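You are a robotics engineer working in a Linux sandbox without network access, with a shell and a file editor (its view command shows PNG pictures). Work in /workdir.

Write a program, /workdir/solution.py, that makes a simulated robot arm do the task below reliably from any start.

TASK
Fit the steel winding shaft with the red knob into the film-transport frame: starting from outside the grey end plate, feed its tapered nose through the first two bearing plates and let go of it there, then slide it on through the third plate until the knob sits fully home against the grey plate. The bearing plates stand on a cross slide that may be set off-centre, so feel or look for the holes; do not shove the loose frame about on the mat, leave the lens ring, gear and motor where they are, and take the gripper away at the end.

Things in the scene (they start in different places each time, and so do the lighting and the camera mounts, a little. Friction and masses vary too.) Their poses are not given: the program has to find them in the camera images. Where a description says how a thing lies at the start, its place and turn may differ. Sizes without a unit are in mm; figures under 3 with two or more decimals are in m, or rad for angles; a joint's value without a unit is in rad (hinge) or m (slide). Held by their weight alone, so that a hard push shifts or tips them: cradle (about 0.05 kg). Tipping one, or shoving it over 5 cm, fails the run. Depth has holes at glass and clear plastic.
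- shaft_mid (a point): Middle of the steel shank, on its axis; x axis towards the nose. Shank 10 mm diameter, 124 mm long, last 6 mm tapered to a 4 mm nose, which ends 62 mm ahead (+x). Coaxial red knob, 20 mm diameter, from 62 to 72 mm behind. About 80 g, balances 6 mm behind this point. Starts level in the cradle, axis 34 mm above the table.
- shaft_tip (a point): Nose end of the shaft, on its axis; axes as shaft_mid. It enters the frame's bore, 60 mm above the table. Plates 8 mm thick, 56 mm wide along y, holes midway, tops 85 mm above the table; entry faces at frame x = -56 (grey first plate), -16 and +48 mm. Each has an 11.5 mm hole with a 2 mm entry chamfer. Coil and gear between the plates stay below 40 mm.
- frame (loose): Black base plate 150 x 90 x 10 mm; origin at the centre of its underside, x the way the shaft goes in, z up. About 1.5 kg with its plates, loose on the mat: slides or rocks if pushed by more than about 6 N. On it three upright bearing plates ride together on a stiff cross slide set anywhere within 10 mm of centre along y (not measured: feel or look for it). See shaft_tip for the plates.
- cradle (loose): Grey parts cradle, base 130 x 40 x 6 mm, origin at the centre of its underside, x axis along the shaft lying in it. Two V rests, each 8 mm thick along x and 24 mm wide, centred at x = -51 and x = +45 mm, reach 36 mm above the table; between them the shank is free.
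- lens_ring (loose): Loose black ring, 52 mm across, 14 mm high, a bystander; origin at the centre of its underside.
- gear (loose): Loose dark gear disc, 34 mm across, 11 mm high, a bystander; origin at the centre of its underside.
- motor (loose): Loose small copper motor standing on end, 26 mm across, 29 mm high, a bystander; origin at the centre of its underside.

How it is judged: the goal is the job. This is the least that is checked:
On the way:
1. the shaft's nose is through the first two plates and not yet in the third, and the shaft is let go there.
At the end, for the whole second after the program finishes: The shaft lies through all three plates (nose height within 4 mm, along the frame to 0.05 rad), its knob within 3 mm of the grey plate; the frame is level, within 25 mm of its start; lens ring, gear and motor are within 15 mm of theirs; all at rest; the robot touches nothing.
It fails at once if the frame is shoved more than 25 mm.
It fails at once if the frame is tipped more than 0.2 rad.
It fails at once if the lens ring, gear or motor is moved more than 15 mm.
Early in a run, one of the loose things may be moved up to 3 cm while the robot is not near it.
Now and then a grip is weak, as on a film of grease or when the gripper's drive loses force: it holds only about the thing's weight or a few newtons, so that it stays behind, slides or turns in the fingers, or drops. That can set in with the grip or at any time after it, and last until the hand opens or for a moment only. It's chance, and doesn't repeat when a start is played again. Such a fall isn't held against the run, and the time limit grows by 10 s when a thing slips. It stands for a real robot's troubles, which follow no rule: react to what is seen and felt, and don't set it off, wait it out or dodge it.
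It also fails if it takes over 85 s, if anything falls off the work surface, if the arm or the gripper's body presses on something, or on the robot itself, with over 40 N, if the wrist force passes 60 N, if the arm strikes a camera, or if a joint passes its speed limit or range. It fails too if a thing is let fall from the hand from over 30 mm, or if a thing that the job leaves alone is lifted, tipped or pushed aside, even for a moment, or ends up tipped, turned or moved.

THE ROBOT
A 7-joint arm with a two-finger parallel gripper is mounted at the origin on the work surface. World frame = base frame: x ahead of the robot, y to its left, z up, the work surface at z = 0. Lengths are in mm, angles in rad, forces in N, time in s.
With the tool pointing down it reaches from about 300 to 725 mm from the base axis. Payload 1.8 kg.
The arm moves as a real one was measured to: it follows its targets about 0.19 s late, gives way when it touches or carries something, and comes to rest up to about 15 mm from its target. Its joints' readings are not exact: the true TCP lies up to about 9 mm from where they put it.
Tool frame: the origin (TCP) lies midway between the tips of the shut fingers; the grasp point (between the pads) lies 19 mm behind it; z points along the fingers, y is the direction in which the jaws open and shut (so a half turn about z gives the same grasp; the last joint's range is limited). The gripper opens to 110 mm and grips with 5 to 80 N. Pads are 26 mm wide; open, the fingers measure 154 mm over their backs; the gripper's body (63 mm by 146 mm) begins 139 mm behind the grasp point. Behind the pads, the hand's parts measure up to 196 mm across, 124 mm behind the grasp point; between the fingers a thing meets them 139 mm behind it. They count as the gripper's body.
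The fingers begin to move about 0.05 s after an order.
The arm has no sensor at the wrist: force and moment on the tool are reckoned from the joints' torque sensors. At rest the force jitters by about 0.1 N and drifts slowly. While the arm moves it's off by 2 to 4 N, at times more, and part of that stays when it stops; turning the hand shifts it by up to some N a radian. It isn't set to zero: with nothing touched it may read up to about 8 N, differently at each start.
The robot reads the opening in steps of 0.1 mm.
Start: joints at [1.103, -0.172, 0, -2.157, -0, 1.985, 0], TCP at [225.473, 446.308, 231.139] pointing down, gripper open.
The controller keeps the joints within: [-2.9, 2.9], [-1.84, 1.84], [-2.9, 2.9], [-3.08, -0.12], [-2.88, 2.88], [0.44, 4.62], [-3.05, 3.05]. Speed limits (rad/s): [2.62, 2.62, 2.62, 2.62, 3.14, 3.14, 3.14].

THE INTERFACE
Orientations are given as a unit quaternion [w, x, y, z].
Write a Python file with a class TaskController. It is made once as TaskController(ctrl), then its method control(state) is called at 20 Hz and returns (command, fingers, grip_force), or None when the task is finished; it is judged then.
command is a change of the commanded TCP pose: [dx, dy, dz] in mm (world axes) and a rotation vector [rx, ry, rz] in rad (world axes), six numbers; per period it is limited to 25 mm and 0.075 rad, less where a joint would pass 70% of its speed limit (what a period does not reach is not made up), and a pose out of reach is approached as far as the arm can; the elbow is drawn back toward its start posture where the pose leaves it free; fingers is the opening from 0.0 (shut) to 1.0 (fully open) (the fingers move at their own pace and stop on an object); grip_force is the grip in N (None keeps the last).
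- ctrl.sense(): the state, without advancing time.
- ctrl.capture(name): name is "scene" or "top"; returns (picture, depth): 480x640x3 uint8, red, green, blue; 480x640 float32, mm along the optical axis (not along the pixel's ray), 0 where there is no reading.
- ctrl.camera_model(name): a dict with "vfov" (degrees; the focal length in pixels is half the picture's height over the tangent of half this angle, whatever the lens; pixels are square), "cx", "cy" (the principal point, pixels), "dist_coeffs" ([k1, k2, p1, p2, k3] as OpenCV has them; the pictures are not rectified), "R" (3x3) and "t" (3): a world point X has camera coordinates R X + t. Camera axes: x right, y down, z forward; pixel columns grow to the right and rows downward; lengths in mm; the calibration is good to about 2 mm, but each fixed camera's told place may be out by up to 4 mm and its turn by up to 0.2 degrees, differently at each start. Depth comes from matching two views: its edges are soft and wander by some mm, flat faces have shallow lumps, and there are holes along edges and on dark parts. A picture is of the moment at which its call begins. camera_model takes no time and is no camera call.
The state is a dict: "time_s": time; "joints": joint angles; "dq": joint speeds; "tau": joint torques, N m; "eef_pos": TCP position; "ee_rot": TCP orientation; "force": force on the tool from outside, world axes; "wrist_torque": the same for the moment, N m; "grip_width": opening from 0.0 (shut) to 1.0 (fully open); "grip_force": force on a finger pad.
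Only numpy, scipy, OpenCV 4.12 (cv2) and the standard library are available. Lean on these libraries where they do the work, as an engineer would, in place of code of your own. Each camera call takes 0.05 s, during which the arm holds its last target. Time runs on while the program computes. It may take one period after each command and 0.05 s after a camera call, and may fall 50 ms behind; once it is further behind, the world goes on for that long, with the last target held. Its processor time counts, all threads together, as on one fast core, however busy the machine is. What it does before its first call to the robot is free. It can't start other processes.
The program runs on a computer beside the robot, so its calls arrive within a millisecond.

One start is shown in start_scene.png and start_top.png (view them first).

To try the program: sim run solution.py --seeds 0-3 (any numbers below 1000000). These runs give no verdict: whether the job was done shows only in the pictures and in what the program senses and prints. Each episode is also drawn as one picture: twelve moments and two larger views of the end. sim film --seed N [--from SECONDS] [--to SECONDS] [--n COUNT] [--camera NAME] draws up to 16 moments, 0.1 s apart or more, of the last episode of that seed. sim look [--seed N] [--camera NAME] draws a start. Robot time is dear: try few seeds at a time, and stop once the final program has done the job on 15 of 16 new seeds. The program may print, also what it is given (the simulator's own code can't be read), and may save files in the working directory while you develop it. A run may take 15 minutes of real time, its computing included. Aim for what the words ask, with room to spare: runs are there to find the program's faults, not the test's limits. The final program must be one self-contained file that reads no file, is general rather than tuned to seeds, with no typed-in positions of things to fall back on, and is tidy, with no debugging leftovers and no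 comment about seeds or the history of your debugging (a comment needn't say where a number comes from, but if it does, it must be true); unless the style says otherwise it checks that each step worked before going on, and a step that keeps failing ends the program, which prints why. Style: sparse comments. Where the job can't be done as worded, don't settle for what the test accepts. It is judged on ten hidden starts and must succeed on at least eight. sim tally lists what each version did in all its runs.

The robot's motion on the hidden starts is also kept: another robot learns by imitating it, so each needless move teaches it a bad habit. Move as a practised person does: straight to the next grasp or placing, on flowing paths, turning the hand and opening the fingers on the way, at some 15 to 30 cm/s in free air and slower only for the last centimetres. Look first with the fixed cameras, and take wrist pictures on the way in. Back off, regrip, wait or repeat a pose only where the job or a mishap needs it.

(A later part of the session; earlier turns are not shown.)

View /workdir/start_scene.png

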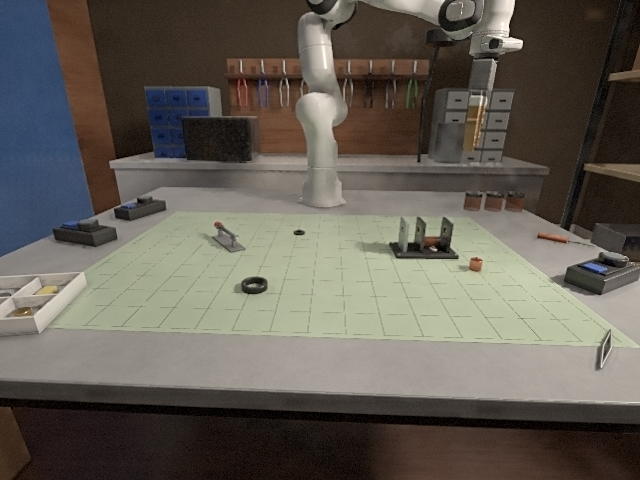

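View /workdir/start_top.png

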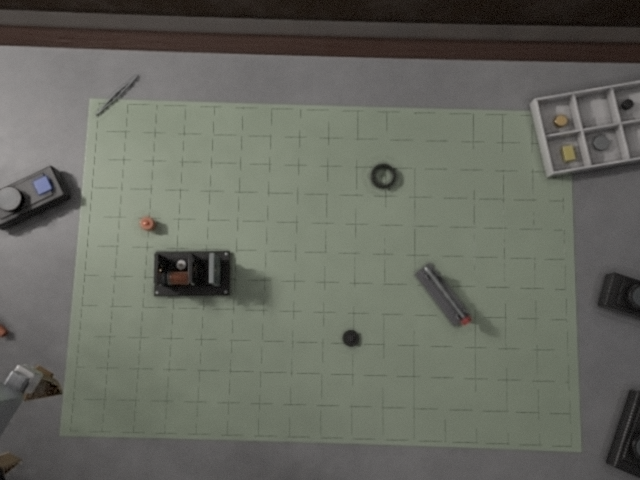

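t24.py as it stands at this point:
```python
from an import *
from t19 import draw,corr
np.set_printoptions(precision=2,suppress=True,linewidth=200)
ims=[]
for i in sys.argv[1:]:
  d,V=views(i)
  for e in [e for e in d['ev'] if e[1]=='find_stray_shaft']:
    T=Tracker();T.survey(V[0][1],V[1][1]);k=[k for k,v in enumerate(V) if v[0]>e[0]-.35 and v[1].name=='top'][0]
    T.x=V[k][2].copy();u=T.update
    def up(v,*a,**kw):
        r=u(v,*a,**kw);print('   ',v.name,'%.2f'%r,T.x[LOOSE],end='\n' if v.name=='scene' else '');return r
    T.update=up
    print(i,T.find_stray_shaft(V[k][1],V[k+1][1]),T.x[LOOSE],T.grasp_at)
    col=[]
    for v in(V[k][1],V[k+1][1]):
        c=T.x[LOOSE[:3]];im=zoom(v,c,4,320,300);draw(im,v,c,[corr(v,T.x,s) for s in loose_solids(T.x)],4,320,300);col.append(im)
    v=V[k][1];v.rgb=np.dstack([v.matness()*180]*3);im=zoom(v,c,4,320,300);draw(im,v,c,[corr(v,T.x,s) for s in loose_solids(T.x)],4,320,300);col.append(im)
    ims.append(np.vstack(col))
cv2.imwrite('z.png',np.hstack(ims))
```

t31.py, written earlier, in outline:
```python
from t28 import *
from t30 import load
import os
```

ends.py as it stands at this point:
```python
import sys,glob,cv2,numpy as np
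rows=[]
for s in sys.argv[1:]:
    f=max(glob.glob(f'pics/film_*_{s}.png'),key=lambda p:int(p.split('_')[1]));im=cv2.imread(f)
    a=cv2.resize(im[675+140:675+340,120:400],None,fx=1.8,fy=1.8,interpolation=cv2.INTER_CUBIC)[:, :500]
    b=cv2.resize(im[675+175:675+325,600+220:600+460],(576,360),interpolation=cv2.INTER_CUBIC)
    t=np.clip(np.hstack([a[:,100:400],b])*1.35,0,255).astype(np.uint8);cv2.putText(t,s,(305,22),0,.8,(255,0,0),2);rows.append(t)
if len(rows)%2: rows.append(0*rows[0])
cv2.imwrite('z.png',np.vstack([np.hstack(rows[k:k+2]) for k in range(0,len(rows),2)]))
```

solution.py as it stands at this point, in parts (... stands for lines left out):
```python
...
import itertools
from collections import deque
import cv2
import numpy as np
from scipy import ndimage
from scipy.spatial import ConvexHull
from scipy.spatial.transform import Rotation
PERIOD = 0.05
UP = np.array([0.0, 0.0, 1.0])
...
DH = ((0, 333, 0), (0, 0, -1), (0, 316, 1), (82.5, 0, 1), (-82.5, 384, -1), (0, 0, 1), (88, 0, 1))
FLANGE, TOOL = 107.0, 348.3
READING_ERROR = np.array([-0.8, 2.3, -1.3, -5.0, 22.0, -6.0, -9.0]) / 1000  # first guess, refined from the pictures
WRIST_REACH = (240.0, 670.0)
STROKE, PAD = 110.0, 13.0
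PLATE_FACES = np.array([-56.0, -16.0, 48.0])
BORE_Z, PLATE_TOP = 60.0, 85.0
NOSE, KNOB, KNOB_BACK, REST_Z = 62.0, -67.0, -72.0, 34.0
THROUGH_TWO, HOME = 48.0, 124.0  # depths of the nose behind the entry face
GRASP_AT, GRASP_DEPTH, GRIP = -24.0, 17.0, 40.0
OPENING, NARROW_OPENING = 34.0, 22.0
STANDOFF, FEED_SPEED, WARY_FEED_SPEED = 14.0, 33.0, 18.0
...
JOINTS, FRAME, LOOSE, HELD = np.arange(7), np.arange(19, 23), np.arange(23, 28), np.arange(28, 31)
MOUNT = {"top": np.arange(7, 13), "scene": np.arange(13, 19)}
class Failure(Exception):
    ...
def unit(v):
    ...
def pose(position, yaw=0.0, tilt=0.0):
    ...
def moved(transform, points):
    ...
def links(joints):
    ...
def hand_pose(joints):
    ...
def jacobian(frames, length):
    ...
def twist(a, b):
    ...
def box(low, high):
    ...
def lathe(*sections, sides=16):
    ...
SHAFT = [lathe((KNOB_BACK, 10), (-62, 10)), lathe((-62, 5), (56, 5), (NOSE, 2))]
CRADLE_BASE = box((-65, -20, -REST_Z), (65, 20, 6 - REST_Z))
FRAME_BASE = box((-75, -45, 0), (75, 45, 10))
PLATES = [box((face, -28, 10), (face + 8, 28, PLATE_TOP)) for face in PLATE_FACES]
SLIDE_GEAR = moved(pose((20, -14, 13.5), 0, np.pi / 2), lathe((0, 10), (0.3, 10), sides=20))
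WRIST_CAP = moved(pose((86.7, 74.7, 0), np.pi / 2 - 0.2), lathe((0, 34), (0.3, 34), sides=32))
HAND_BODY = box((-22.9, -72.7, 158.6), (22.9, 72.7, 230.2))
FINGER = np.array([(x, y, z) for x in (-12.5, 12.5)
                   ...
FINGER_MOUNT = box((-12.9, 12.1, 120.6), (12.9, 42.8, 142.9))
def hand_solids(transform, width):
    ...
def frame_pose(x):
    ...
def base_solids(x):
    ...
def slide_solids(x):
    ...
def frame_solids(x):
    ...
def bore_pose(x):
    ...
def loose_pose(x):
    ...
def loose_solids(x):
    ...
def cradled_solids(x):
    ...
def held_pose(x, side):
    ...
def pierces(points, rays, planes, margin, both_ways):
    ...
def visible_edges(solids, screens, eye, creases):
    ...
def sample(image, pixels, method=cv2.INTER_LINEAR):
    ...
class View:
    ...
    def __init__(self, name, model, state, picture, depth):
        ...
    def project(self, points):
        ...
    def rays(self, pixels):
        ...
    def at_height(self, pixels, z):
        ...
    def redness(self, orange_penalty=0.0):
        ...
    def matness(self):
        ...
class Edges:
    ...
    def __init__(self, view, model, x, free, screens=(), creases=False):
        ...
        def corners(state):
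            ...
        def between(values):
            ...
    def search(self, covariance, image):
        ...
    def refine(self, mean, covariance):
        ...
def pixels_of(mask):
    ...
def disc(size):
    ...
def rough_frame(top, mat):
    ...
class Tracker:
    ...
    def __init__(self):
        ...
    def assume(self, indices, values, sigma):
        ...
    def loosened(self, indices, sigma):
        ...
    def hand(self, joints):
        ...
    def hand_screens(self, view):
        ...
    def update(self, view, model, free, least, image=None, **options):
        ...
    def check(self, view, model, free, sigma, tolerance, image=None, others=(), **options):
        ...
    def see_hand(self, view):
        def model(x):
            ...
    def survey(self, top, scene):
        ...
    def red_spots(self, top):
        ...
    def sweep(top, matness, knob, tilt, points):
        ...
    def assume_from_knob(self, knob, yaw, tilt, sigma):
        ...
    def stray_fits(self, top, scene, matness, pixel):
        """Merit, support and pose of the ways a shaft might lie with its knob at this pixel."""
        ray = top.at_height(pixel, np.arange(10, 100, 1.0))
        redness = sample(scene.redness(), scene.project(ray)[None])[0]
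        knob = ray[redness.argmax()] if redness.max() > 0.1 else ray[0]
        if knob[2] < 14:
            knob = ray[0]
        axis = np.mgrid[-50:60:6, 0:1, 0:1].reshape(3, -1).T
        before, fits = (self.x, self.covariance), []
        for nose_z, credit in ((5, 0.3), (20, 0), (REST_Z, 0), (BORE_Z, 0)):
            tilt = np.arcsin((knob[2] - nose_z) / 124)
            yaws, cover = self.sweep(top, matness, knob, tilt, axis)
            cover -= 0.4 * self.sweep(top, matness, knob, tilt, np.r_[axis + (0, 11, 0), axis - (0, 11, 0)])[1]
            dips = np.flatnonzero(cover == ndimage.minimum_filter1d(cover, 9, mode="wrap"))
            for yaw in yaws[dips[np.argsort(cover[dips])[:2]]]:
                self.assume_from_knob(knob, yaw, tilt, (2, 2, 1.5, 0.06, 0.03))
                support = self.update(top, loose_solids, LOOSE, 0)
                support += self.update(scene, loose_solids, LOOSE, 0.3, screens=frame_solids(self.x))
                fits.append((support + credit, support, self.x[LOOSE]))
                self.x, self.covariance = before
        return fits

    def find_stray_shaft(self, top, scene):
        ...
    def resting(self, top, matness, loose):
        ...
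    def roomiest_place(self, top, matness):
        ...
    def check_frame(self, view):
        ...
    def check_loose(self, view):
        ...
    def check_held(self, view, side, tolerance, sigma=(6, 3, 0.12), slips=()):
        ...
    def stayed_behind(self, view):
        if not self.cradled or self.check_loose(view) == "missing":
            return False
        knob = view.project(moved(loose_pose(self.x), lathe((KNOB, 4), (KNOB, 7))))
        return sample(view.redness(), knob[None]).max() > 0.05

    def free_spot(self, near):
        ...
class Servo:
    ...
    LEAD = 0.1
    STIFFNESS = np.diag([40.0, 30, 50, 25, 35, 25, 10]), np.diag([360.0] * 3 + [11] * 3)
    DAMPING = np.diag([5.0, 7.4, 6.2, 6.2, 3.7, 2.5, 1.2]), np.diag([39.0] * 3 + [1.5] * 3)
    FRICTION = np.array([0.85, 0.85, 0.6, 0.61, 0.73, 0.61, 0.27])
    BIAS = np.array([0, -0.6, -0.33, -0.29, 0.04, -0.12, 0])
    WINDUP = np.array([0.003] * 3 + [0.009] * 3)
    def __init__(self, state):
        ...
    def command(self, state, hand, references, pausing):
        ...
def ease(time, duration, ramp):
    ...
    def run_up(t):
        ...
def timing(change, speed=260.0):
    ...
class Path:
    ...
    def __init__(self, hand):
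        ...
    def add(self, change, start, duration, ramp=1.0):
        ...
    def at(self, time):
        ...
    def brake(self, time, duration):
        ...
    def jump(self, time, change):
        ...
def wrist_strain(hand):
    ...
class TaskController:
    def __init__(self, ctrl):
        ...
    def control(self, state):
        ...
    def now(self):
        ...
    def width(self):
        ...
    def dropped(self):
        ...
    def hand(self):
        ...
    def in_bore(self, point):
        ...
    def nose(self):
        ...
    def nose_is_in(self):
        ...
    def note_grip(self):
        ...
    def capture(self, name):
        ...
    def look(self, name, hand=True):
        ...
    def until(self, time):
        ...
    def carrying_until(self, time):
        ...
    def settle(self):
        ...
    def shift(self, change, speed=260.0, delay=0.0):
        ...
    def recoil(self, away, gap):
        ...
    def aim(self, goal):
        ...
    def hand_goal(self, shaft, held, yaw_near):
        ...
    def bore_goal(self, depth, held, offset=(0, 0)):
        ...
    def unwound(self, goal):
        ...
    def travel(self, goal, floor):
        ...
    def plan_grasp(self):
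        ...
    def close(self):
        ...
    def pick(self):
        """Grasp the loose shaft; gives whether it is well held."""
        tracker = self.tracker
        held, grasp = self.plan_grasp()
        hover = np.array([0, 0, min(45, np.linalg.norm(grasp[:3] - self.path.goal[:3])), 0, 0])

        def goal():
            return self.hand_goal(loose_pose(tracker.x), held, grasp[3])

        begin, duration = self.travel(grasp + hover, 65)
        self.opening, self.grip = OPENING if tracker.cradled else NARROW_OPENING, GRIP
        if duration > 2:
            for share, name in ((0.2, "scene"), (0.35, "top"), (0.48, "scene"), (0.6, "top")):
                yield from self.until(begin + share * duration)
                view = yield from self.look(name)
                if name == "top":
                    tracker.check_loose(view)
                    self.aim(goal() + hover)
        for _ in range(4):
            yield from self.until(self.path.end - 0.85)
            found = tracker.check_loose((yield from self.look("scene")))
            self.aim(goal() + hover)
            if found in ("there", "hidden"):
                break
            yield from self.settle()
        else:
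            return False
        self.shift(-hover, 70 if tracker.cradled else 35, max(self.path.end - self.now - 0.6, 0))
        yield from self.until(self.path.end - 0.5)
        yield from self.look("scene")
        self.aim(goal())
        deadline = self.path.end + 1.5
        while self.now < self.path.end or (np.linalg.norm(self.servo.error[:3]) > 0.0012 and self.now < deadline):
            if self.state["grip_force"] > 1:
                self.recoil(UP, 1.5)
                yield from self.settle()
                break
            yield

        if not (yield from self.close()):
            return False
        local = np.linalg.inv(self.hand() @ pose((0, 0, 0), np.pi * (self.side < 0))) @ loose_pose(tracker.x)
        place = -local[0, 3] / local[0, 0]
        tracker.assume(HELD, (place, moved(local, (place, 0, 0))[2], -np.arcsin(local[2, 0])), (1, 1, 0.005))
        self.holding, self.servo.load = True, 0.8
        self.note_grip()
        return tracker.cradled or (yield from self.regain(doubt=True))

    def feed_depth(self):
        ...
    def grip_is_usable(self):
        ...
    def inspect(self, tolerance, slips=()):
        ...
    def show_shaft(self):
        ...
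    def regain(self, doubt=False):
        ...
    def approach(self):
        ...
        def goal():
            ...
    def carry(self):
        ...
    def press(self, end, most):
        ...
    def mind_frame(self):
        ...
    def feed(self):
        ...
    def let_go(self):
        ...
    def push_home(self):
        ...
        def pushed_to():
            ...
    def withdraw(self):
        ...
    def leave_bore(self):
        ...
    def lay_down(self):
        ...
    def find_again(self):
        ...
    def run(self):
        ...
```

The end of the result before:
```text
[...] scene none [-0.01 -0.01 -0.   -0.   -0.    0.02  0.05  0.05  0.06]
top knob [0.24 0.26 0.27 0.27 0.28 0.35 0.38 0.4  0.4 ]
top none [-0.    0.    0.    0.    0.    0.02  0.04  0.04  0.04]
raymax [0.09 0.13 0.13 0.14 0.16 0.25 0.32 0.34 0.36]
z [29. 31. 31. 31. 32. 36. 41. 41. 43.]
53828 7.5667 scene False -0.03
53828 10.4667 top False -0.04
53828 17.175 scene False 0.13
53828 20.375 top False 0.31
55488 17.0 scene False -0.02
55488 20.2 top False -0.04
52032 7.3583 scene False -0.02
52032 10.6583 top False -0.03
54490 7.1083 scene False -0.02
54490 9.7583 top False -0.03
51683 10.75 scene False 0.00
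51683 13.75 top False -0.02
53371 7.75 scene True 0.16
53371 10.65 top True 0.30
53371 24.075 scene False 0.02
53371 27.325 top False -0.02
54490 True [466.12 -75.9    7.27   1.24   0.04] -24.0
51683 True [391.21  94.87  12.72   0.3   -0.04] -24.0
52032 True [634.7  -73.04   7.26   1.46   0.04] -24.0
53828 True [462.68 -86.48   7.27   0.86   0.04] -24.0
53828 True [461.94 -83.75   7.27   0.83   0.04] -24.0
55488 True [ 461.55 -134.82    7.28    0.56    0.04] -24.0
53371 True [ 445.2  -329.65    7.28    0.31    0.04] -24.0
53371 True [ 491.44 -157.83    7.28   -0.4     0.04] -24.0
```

```bash
cd /workdir && export OMP_NUM_THREADS=1; python3 - <<'E'
s=open('solution.py').read()
def rep(a,b):
    global s
    assert s.count(a)==1,(s.count(a),a)
    s=s.replace(a,b)
rep("knob[None]).max() > 0.05","knob[None]).max() > 0.1")
rep("if redness.max() > 0.1 else ray[0]","if redness.max() > 0.04 else ray[0]")
rep("((5, 0.3), (20, 0)","((5, 0.3 * (knob[2] < 20)), (20, 0)")
open('solution.py','w').write(s)
E
python3 t24.py 54490 51683 52032 53828 55488 53371 | grep -E 'True|False'; cat > t34.py <<'E'
from t31 import *
E=[]
for k,v in S:
    T=Tracker();T.survey(*v);x=T.x[LOOSE].copy();T.find_stray_shaft(*v);E.append(T.x[LOOSE]-x)
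    if np.abs(E[-1][:3]).max()>4 or abs(E[-1][4])>.06: print(k,E[-1])
print(np.median(np.abs(E),0))
E
python3 t34.py
```

```text
54490 True [466.12 -75.9    7.27   1.24   0.04] -24.0
51683 True [392.32  92.28  69.15   0.32   0.16] -24.0
52032 True [634.7  -73.04   7.26   1.46   0.04] -24.0
53828 True [463.07 -86.05   7.3    0.85   0.04] -24.0
53828 True [461.52 -83.66   7.28   0.84   0.04] -24.0
55488 True [ 461.55 -134.82    7.28    0.56    0.04] -24.0
53371 True [ 445.14 -322.21   33.82    0.31   -0.02] -24.0
53371 True [ 491.44 -157.83    7.28   -0.4     0.04] -24.0
0 [ 4.39  3.45  1.   -0.01 -0.01]
6 [ 3.58 -1.34 -5.96 -0.03  0.09]
7 [ 1.38 -1.59 -6.58 -0.03  0.11]
8 [ -1.26  -4.49 -15.25  -0.05   0.25]
9 [  1.85  -3.35 -15.54  -0.05   0.24]
51683 [-4.04  6.27 -9.4   0.07  0.12]
51903 [ 2.91 -4.22  4.54  0.01 -0.04]
51969 [ 6.27  3.85 -0.47  0.    0.04]
52942 [ 4.52 -0.67  2.63 -0.   -0.01]
53436 [-1.83  5.   14.46  0.08 -0.22]
53572 [ 3.85 -3.73  5.09  0.02 -0.03]
53839 [ 1.34 -1.53 -6.42 -0.03  0.11]
54271 [ 4.37  3.44  1.11 -0.01 -0.01]
54490 [ 4.67  0.96 -0.96 -0.    0.01]
55488 [  2.98  -4.99 -15.92  -0.07   0.24]
54813620 [-4.06  5.49 -1.24  0.05  0.02]
53577982 [ 4.48 -0.73  0.73 -0.   -0.04]
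53110815 [  3.55   1.33 -10.13  -0.01   0.11]
53201505 [ 5.51 -3.26  3.37 -0.01  0.01]
53020501 [-4.37  3.83  0.2   0.03  0.  ]
55753005 [ 2.02  5.23 13.75  0.06 -0.21]
54290960 [ 2.23 -4.74 -8.78 -0.02  0.12]
52928240 [ 4.87 -3.93  5.    0.   -0.01]
53954648 [ 2.37 -0.8  -7.38 -0.02  0.09]
54745140 [ 5.24 -0.02  3.24 -0.    0.  ]
54800119 [ 5.48 -3.77  6.48  0.    0.01]
55168227 [ 4.12  0.24 -1.04 -0.01 -0.  ]
54749694 [ 1.82  4.31 13.44  0.06 -0.21]
[2.75 1.73 1.11 0.01 0.01]
```

```bash
cd /workdir && export OMP_NUM_THREADS=1; cat > t35.py <<'E'
from t31 import *
def h(top,px):
    u,v=np.round(px).astype(int);p=top.depth[v-2:v+3,u-2:u+3];p=p[p>0]
    return top.eye[2]+top.rays(px)[0,2]*np.median(p) if len(p) else np.nan
def pk(top,sc,px,pen):
    ray=top.at_height(px,np.arange(10,100,1.));q=sample(sc.redness(pen),sc.project(ray)[None])[0];return ray[q.argmax(),2],q.max()
r=[]
for k,v in S:
    T=Tracker();T.survey(*v);px=v[0].project(moved(loose_pose(T.x),[(KNOB,0,0)]))[0];r.append((h(v[0],px),*pk(*v,px,.6)))
print(np.sort(r,0)[[0,1,2,3,27,-3,-2,-1]].T)
for i in('54490','51683','52032','53828','55488','53371'):
  d,V=views(i)
  for e in [e for e in d['ev'] if e[1]=='find_stray_shaft']:
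    T=Tracker();T.survey(V[0][1],V[1][1]);k=[k for k,v in enumerate(V) if v[0]>e[0]-.35 and v[1].name=='top'][0]
    for red,px in T.red_spots(V[k][1]): print(i,'%.2f %.1f'%(red,h(V[k][1],px)),np.array([pk(V[k][1],V[k+1][1],px,p) for p in(0,.6,2)]).ravel())
E
python3 t35.py
```

```text
[[ 7.52 12.26 16.79 20.99 30.28 39.93 43.28 46.39]
 [29.   31.   31.   31.   36.   41.   41.   41.  ]
 [ 0.03  0.08  0.09  0.1   0.21  0.3   0.31  0.33]]
54490 0.22 13.5 [12.    0.21 13.    0.16 13.    0.05]
51683 0.27 11.2 [80.    0.07 77.    0.04 74.   -0.03]
52032 0.32 15.1 [13.    0.31 13.    0.27 12.    0.19]
52032 0.11 23.0 [20.    0.27 19.    0.18 19.   -0.04]
53828 0.33 8.7 [21.    0.07 21.    0.02 99.   -0.07]
53828 0.31 8.0 [20.    0.06 20.    0.01 99.   -0.07]
55488 0.33 14.6 [16.    0.28 16.    0.23 16.    0.12]
53371 0.25 33.0 [36.    0.08 36.    0.02 88.   -0.03]
53371 0.26 8.7 [12.    0.19 13.    0.15 13.    0.05]
```

```bash
cd /workdir && export OMP_NUM_THREADS=1; python3 - <<'E'
s=open('solution.py').read()
def between(a,b,new):
    global s
    i=s.index(a);j=s.index(b,i);s=s[:i]+new+s[j:]
between("        ray = top.at_height(pixel, np.arange(10, 100","            tilt = np.arcsin((knob[2] - nose_z)",'''        u, v = np.round(pixel).astype(int)
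        depths = top.depth[v - 2:v + 3, u - 2:u + 3]
        height = top.eye[2] + top.rays(pixel)[0, 2] * np.median(depths[depths > 0]) if depths.any() else PLATE_TOP
        ray = top.at_height(pixel, np.arange(10, max(height, 10) + 25))
        seen = ray[sample(scene.redness(), scene.project(ray)[None]).argmax()]
        axis = np.mgrid[-50:60:6, 0:1, 0:1].reshape(3, -1).T
        before, fits = (self.x, self.covariance), []
        for knob, nose_z in itertools.product([ray[0]] + [seen] * int(seen[2] > 14), (5, 20, REST_Z, BORE_Z)):
            credit = 0.3 * (height < 20 and knob[2] < 14 and nose_z == 5)
''')
open('solution.py','w').write(s)
E
python3 t24.py 54490 51683 52032 53828 55488 53371 | grep -E 'True|False'; python3 t34.py | tail -30 | awk '{print}' | wc -l;  awk 'length>120{print FNR": "length}' solution.py; sed -n '/def stray_fits/,/def resting/p' solution.py
```

```text
54490 True [466.12 -75.9    7.27   1.24   0.04] -24.0
51683 True [391.21  94.87  12.72   0.3   -0.04] -24.0
52032 True [634.7  -73.04   7.26   1.46   0.04] -24.0
53828 True [462.68 -86.48   7.27   0.86   0.04] -24.0
53828 True [461.94 -83.75   7.27   0.83   0.04] -24.0
55488 True [ 461.49 -138.17    7.28    0.56    0.04] -24.0
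53371 True [ 445.14 -322.21   33.82    0.31   -0.02] -24.0
53371 True [ 491.44 -157.83    7.28   -0.4     0.04] -24.0
30
    def stray_fits(self, top, scene, matness, pixel):
        """Merit, support and pose of the ways a shaft might lie with its knob at this pixel."""
        u, v = np.round(pixel).astype(int)
        depths = top.depth[v - 2:v + 3, u - 2:u + 3]
        height = top.eye[2] + top.rays(pixel)[0, 2] * np.median(depths[depths > 0]) if depths.any() else PLATE_TOP
        ray = top.at_height(pixel, np.arange(10, max(height, 10) + 25))
        seen = ray[sample(scene.redness(), scene.project(ray)[None]).argmax()]
        axis = np.mgrid[-50:60:6, 0:1, 0:1].reshape(3, -1).T
        before, fits = (self.x, self.covariance), []
        for knob, nose_z in itertools.product([ray[0]] + [seen] * int(seen[2] > 14), (5, 20, REST_Z, BORE_Z)):
            credit = 0.3 * (height < 20 and knob[2] < 14 and nose_z == 5)
            tilt = np.arcsin((knob[2] - nose_z) / 124)
            yaws, cover = self.sweep(top, matness, knob, tilt, axis)
            cover -= 0.4 * self.sweep(top, matness, knob, tilt, np.r_[axis + (0, 11, 0), axis - (0, 11, 0)])[1]
            dips = np.flatnonzero(cover == ndimage.minimum_filter1d(cover, 9, mode="wrap"))
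            for yaw in yaws[dips[np.argsort(cover[dips])[:2]]]:
                self.assume_from_knob(knob, yaw, tilt, (2, 2, 1.5, 0.06, 0.03))
                support = self.update(top, loose_solids, LOOSE, 0)
                support += self.update(scene, loose_solids, LOOSE, 0.3, screens=frame_solids(self.x))
                fits.append((support + credit, support, self.x[LOOSE]))
                self.x, self.covariance = before
        return fits

    def find_stray_shaft(self, top, scene):
        matness = top.matness()
        fits = [fit for redness, pixel in self.red_spots(top) if redness > 0.1
                for fit in self.stray_fits(top, scene, matness, pixel)]
        if not fits:
            return False
        _, support, found = max(fits, key=lambda fit: fit[0])
        self.assume(LOOSE, self.resting(top, matness, found), (1, 1, 0.3, 0.02, 0.004))
        self.cradled, self.grasp_at = False, self.roomiest_place(top, matness)
        return support > 0.6

    def resting(self, top, matness, loose):
```

```bash
cd /workdir && (cat solution.py; echo "FAULT=[('carry',0.0,0.65,11)]"; cat devtail.py) > f1.py; sim run f1.py --seeds 402; sim tally | tail -2
```

```text
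seed 402: ran (24.95 s, 0.1 s of it while the program computed)
  peaks (forces smoothed over 0.04 s; joint_speed as a share of its limit): {'wrist_N': 2.57, 'joint_speed': 0.37}
  printed:
    fault ('carry', 0.0, 0.65, 11) at 5.5
    (6.25, 'regain', 6.75, False) depth 59.5
    (5.5, 'carry', 6.75, False) depth 59.5
    (7.1, 'stayed_behind', 'scene', np.True_) [0. 0. 0. 0. 0. 0. 0. 0. 0. 0. 0. 0.] 
    (13.75, 'press', 15.3, False) depth 14.9
    (15.3, 'press', 17.95, False) depth 62.3
    (20.05, 'press', 21.35, False) depth 56.7
    (21.35, 'press', 21.85, True) depth 61.1
    Done: the knob was felt to meet the grey plate.
    id 53371 frame [598.6  239.36   2.99   6.47] held [-24.01  17.04  -0.1 ] dq [-2.4   1.11 -1.15 -4.8  22.45 -6.59 -7.39]
seed 402 drawn, picture: /workdir/pics/film_85_402.png
1 run
version 26, f1.py: 1 runs, on seeds 402; peak wrist force 3 N, highest fall 0 mm, largest shift of a thing to be left alone 1 mm
The program as it stands hasn't run.
```

```bash
cd /workdir && sed -i 's/        self.holding, self.servo.load = True, 0.8$/        self.holding, self.servo.load, self.feed_speed = True, 0.8, FEED_SPEED/' solution.py && md5sum solution.py; sim run solution.py --seeds 500-503 | grep -v -e drawn -e printed; sim tally | tail -1
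```

```text
613506956f52566e39c802d4fa9768a8  solution.py
seed 500: ran (17.69 s, 0.09 s of it while the program computed)
  peaks (forces smoothed over 0.04 s; joint_speed as a share of its limit): {'wrist_N': 2.81, 'joint_speed': 0.33}
    Done: the knob was felt to meet the grey plate.
seed 501: ran (19.91 s, 0.11 s of it while the program computed)
  peaks (forces smoothed over 0.04 s; joint_speed as a share of its limit): {'wrist_N': 2.11, 'joint_speed': 0.34}
    Done: the knob was felt to meet the grey plate.
seed 502: ran (17.32 s, 0.12 s of it while the program computed)
  peaks (forces smoothed over 0.04 s; joint_speed as a share of its limit): {'wrist_N': 2.68, 'joint_speed': 0.31}
    Done: the knob was felt to meet the grey plate.
seed 503: ran (20.26 s, 0.11 s of it while the program computed)
  peaks (forces smoothed over 0.04 s; joint_speed as a share of its limit): {'wrist_N': 2.76, 'joint_speed': 0.54}
    Done: the knob was felt to meet the grey plate.
4 run
version 27, solution.py as it stands: 4 runs, on seeds 500-503; peak wrist force 3 N, highest fall 0 mm, largest shift of a thing to be left alone 6 mm
```

```bash
cd /workdir && sim run solution.py --seeds 504-507 | grep -v -e drawn -e printed; sim tally | tail -1; python3 ends.py 500 501 502 503 504 505 506 507
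```

View /workdir/z.png

```text
seed 504: ran (23.18 s, 0.13 s of it while the program computed)
  peaks (forces smoothed over 0.04 s; joint_speed as a share of its limit): {'wrist_N': 2.59, 'joint_speed': 0.39}
    Done: the knob was felt to meet the grey plate.
seed 505: ran (19.07 s, 0.12 s of it while the program computed)
  peaks (forces smoothed over 0.04 s; joint_speed as a share of its limit): {'wrist_N': 3.2, 'joint_speed': 0.37}
    Done: the knob was felt to meet the grey plate.
seed 506: ran (21.82 s, 0.12 s of it while the program computed)
  peaks (forces smoothed over 0.04 s; joint_speed as a share of its limit): {'wrist_N': 3.35, 'joint_speed': 0.31}
    Done: the knob was felt to meet the grey plate.
seed 507: ran (17.17 s, 0.12 s of it while the program computed)
  peaks (forces smoothed over 0.04 s; joint_speed as a share of its limit): {'wrist_N': 3.52, 'joint_speed': 0.4}
    Done: the knob was felt to meet the grey plate.
4 run
version 27, solution.py as it stands: 8 runs, on seeds 500-507; peak wrist force 4 N, highest fall 0 mm, largest shift of a thing to be left alone 6 mm
```

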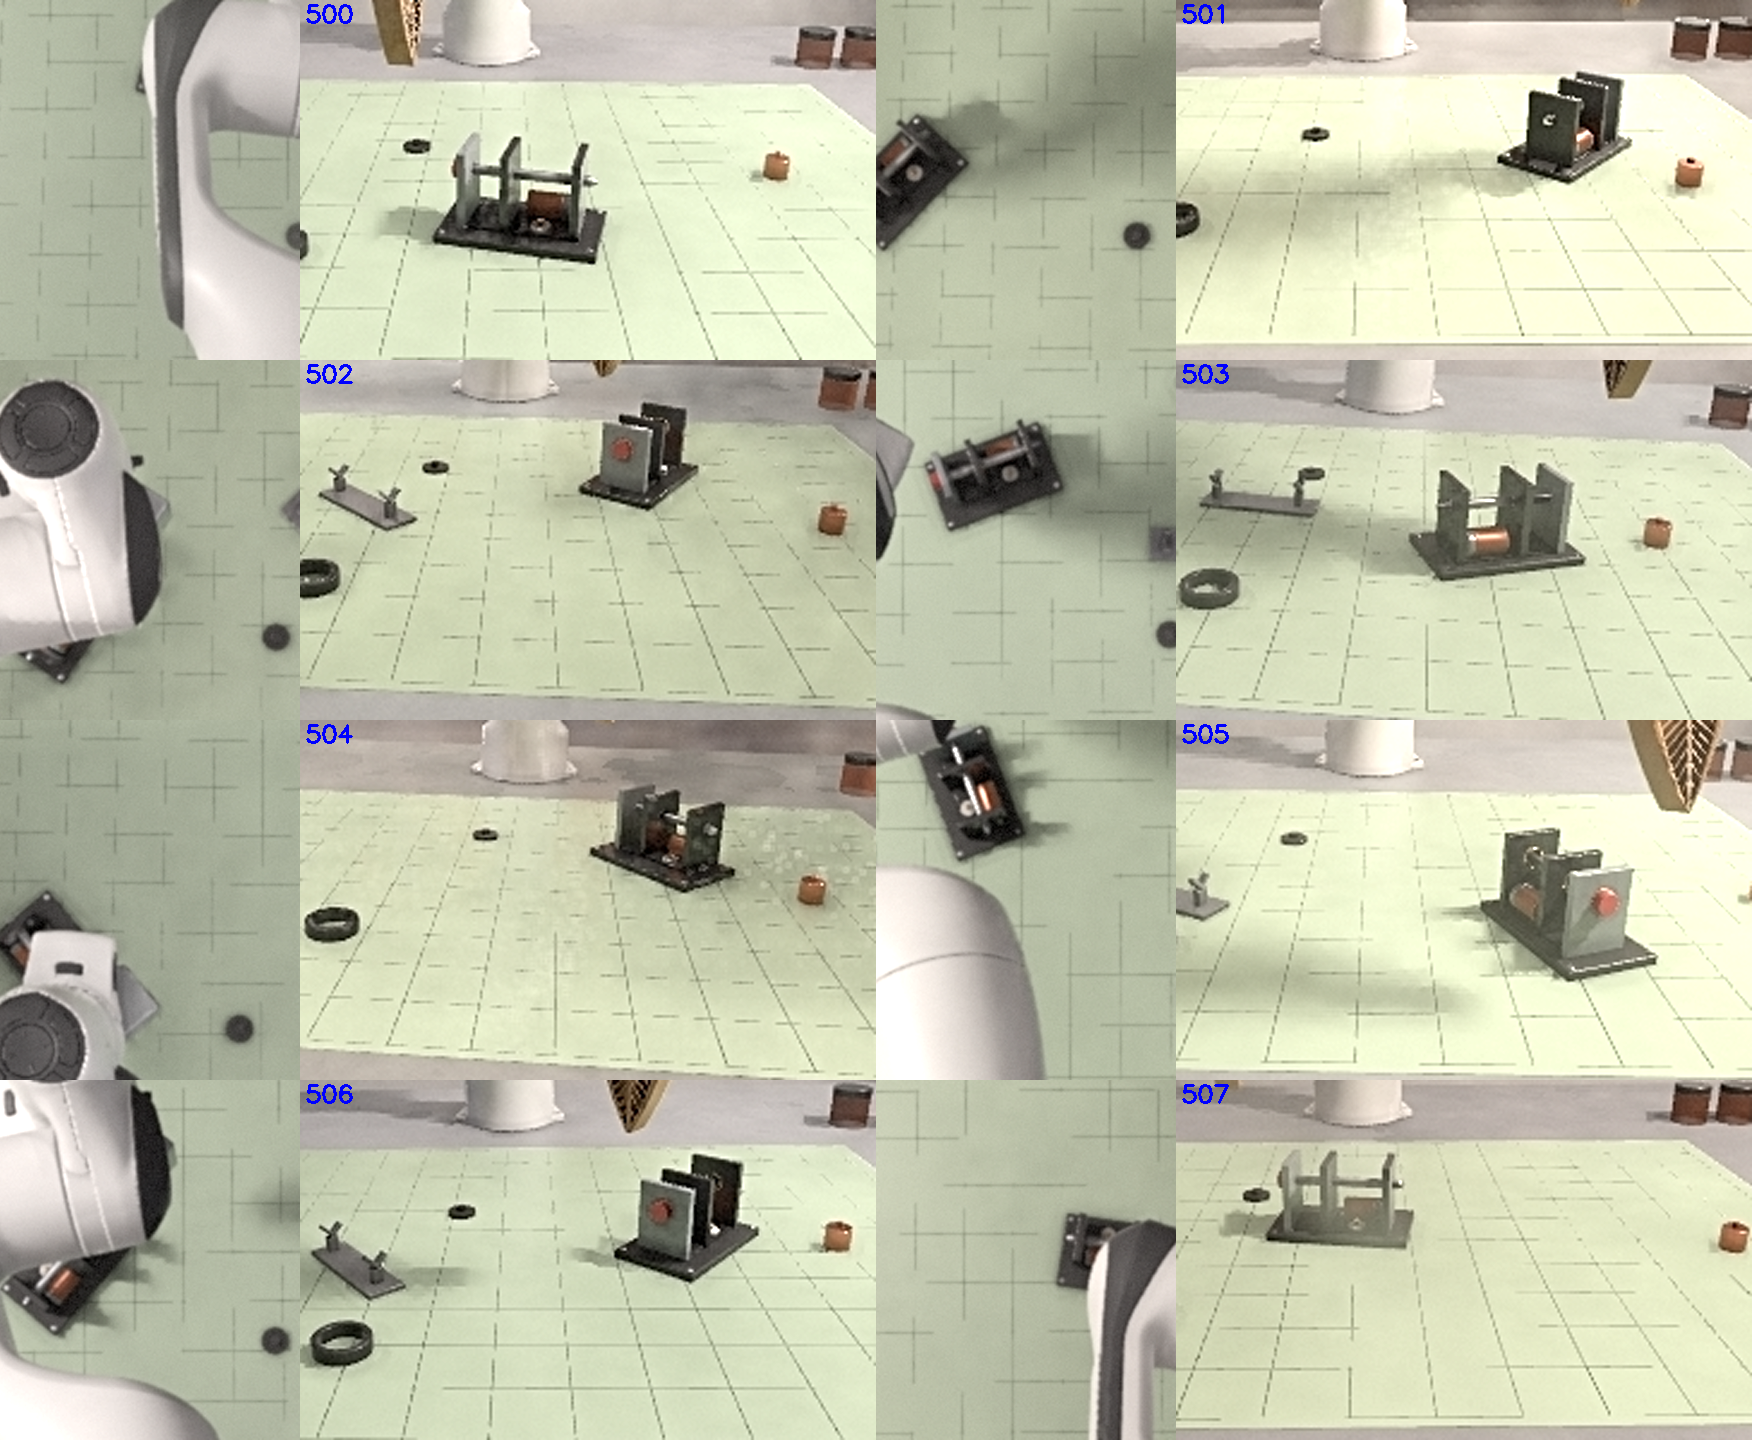

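```bash
cd /workdir && sim film --seed 504 --from 3.5 --to 15.5 --n 16 --camera scene; cp $(ls -t pics/part_*_504.png | head -1) z.png; sim film --seed 506 --from 3 --to 21 --n 16 --camera scene; cp $(ls -t pics/part_*_506.png | head -1) z1.png
```

View /workdir/z.png

View /workdir/z1.png

```text
picture: /workdir/pics/part_3_504.png
picture: /workdir/pics/part_4_506.png
```

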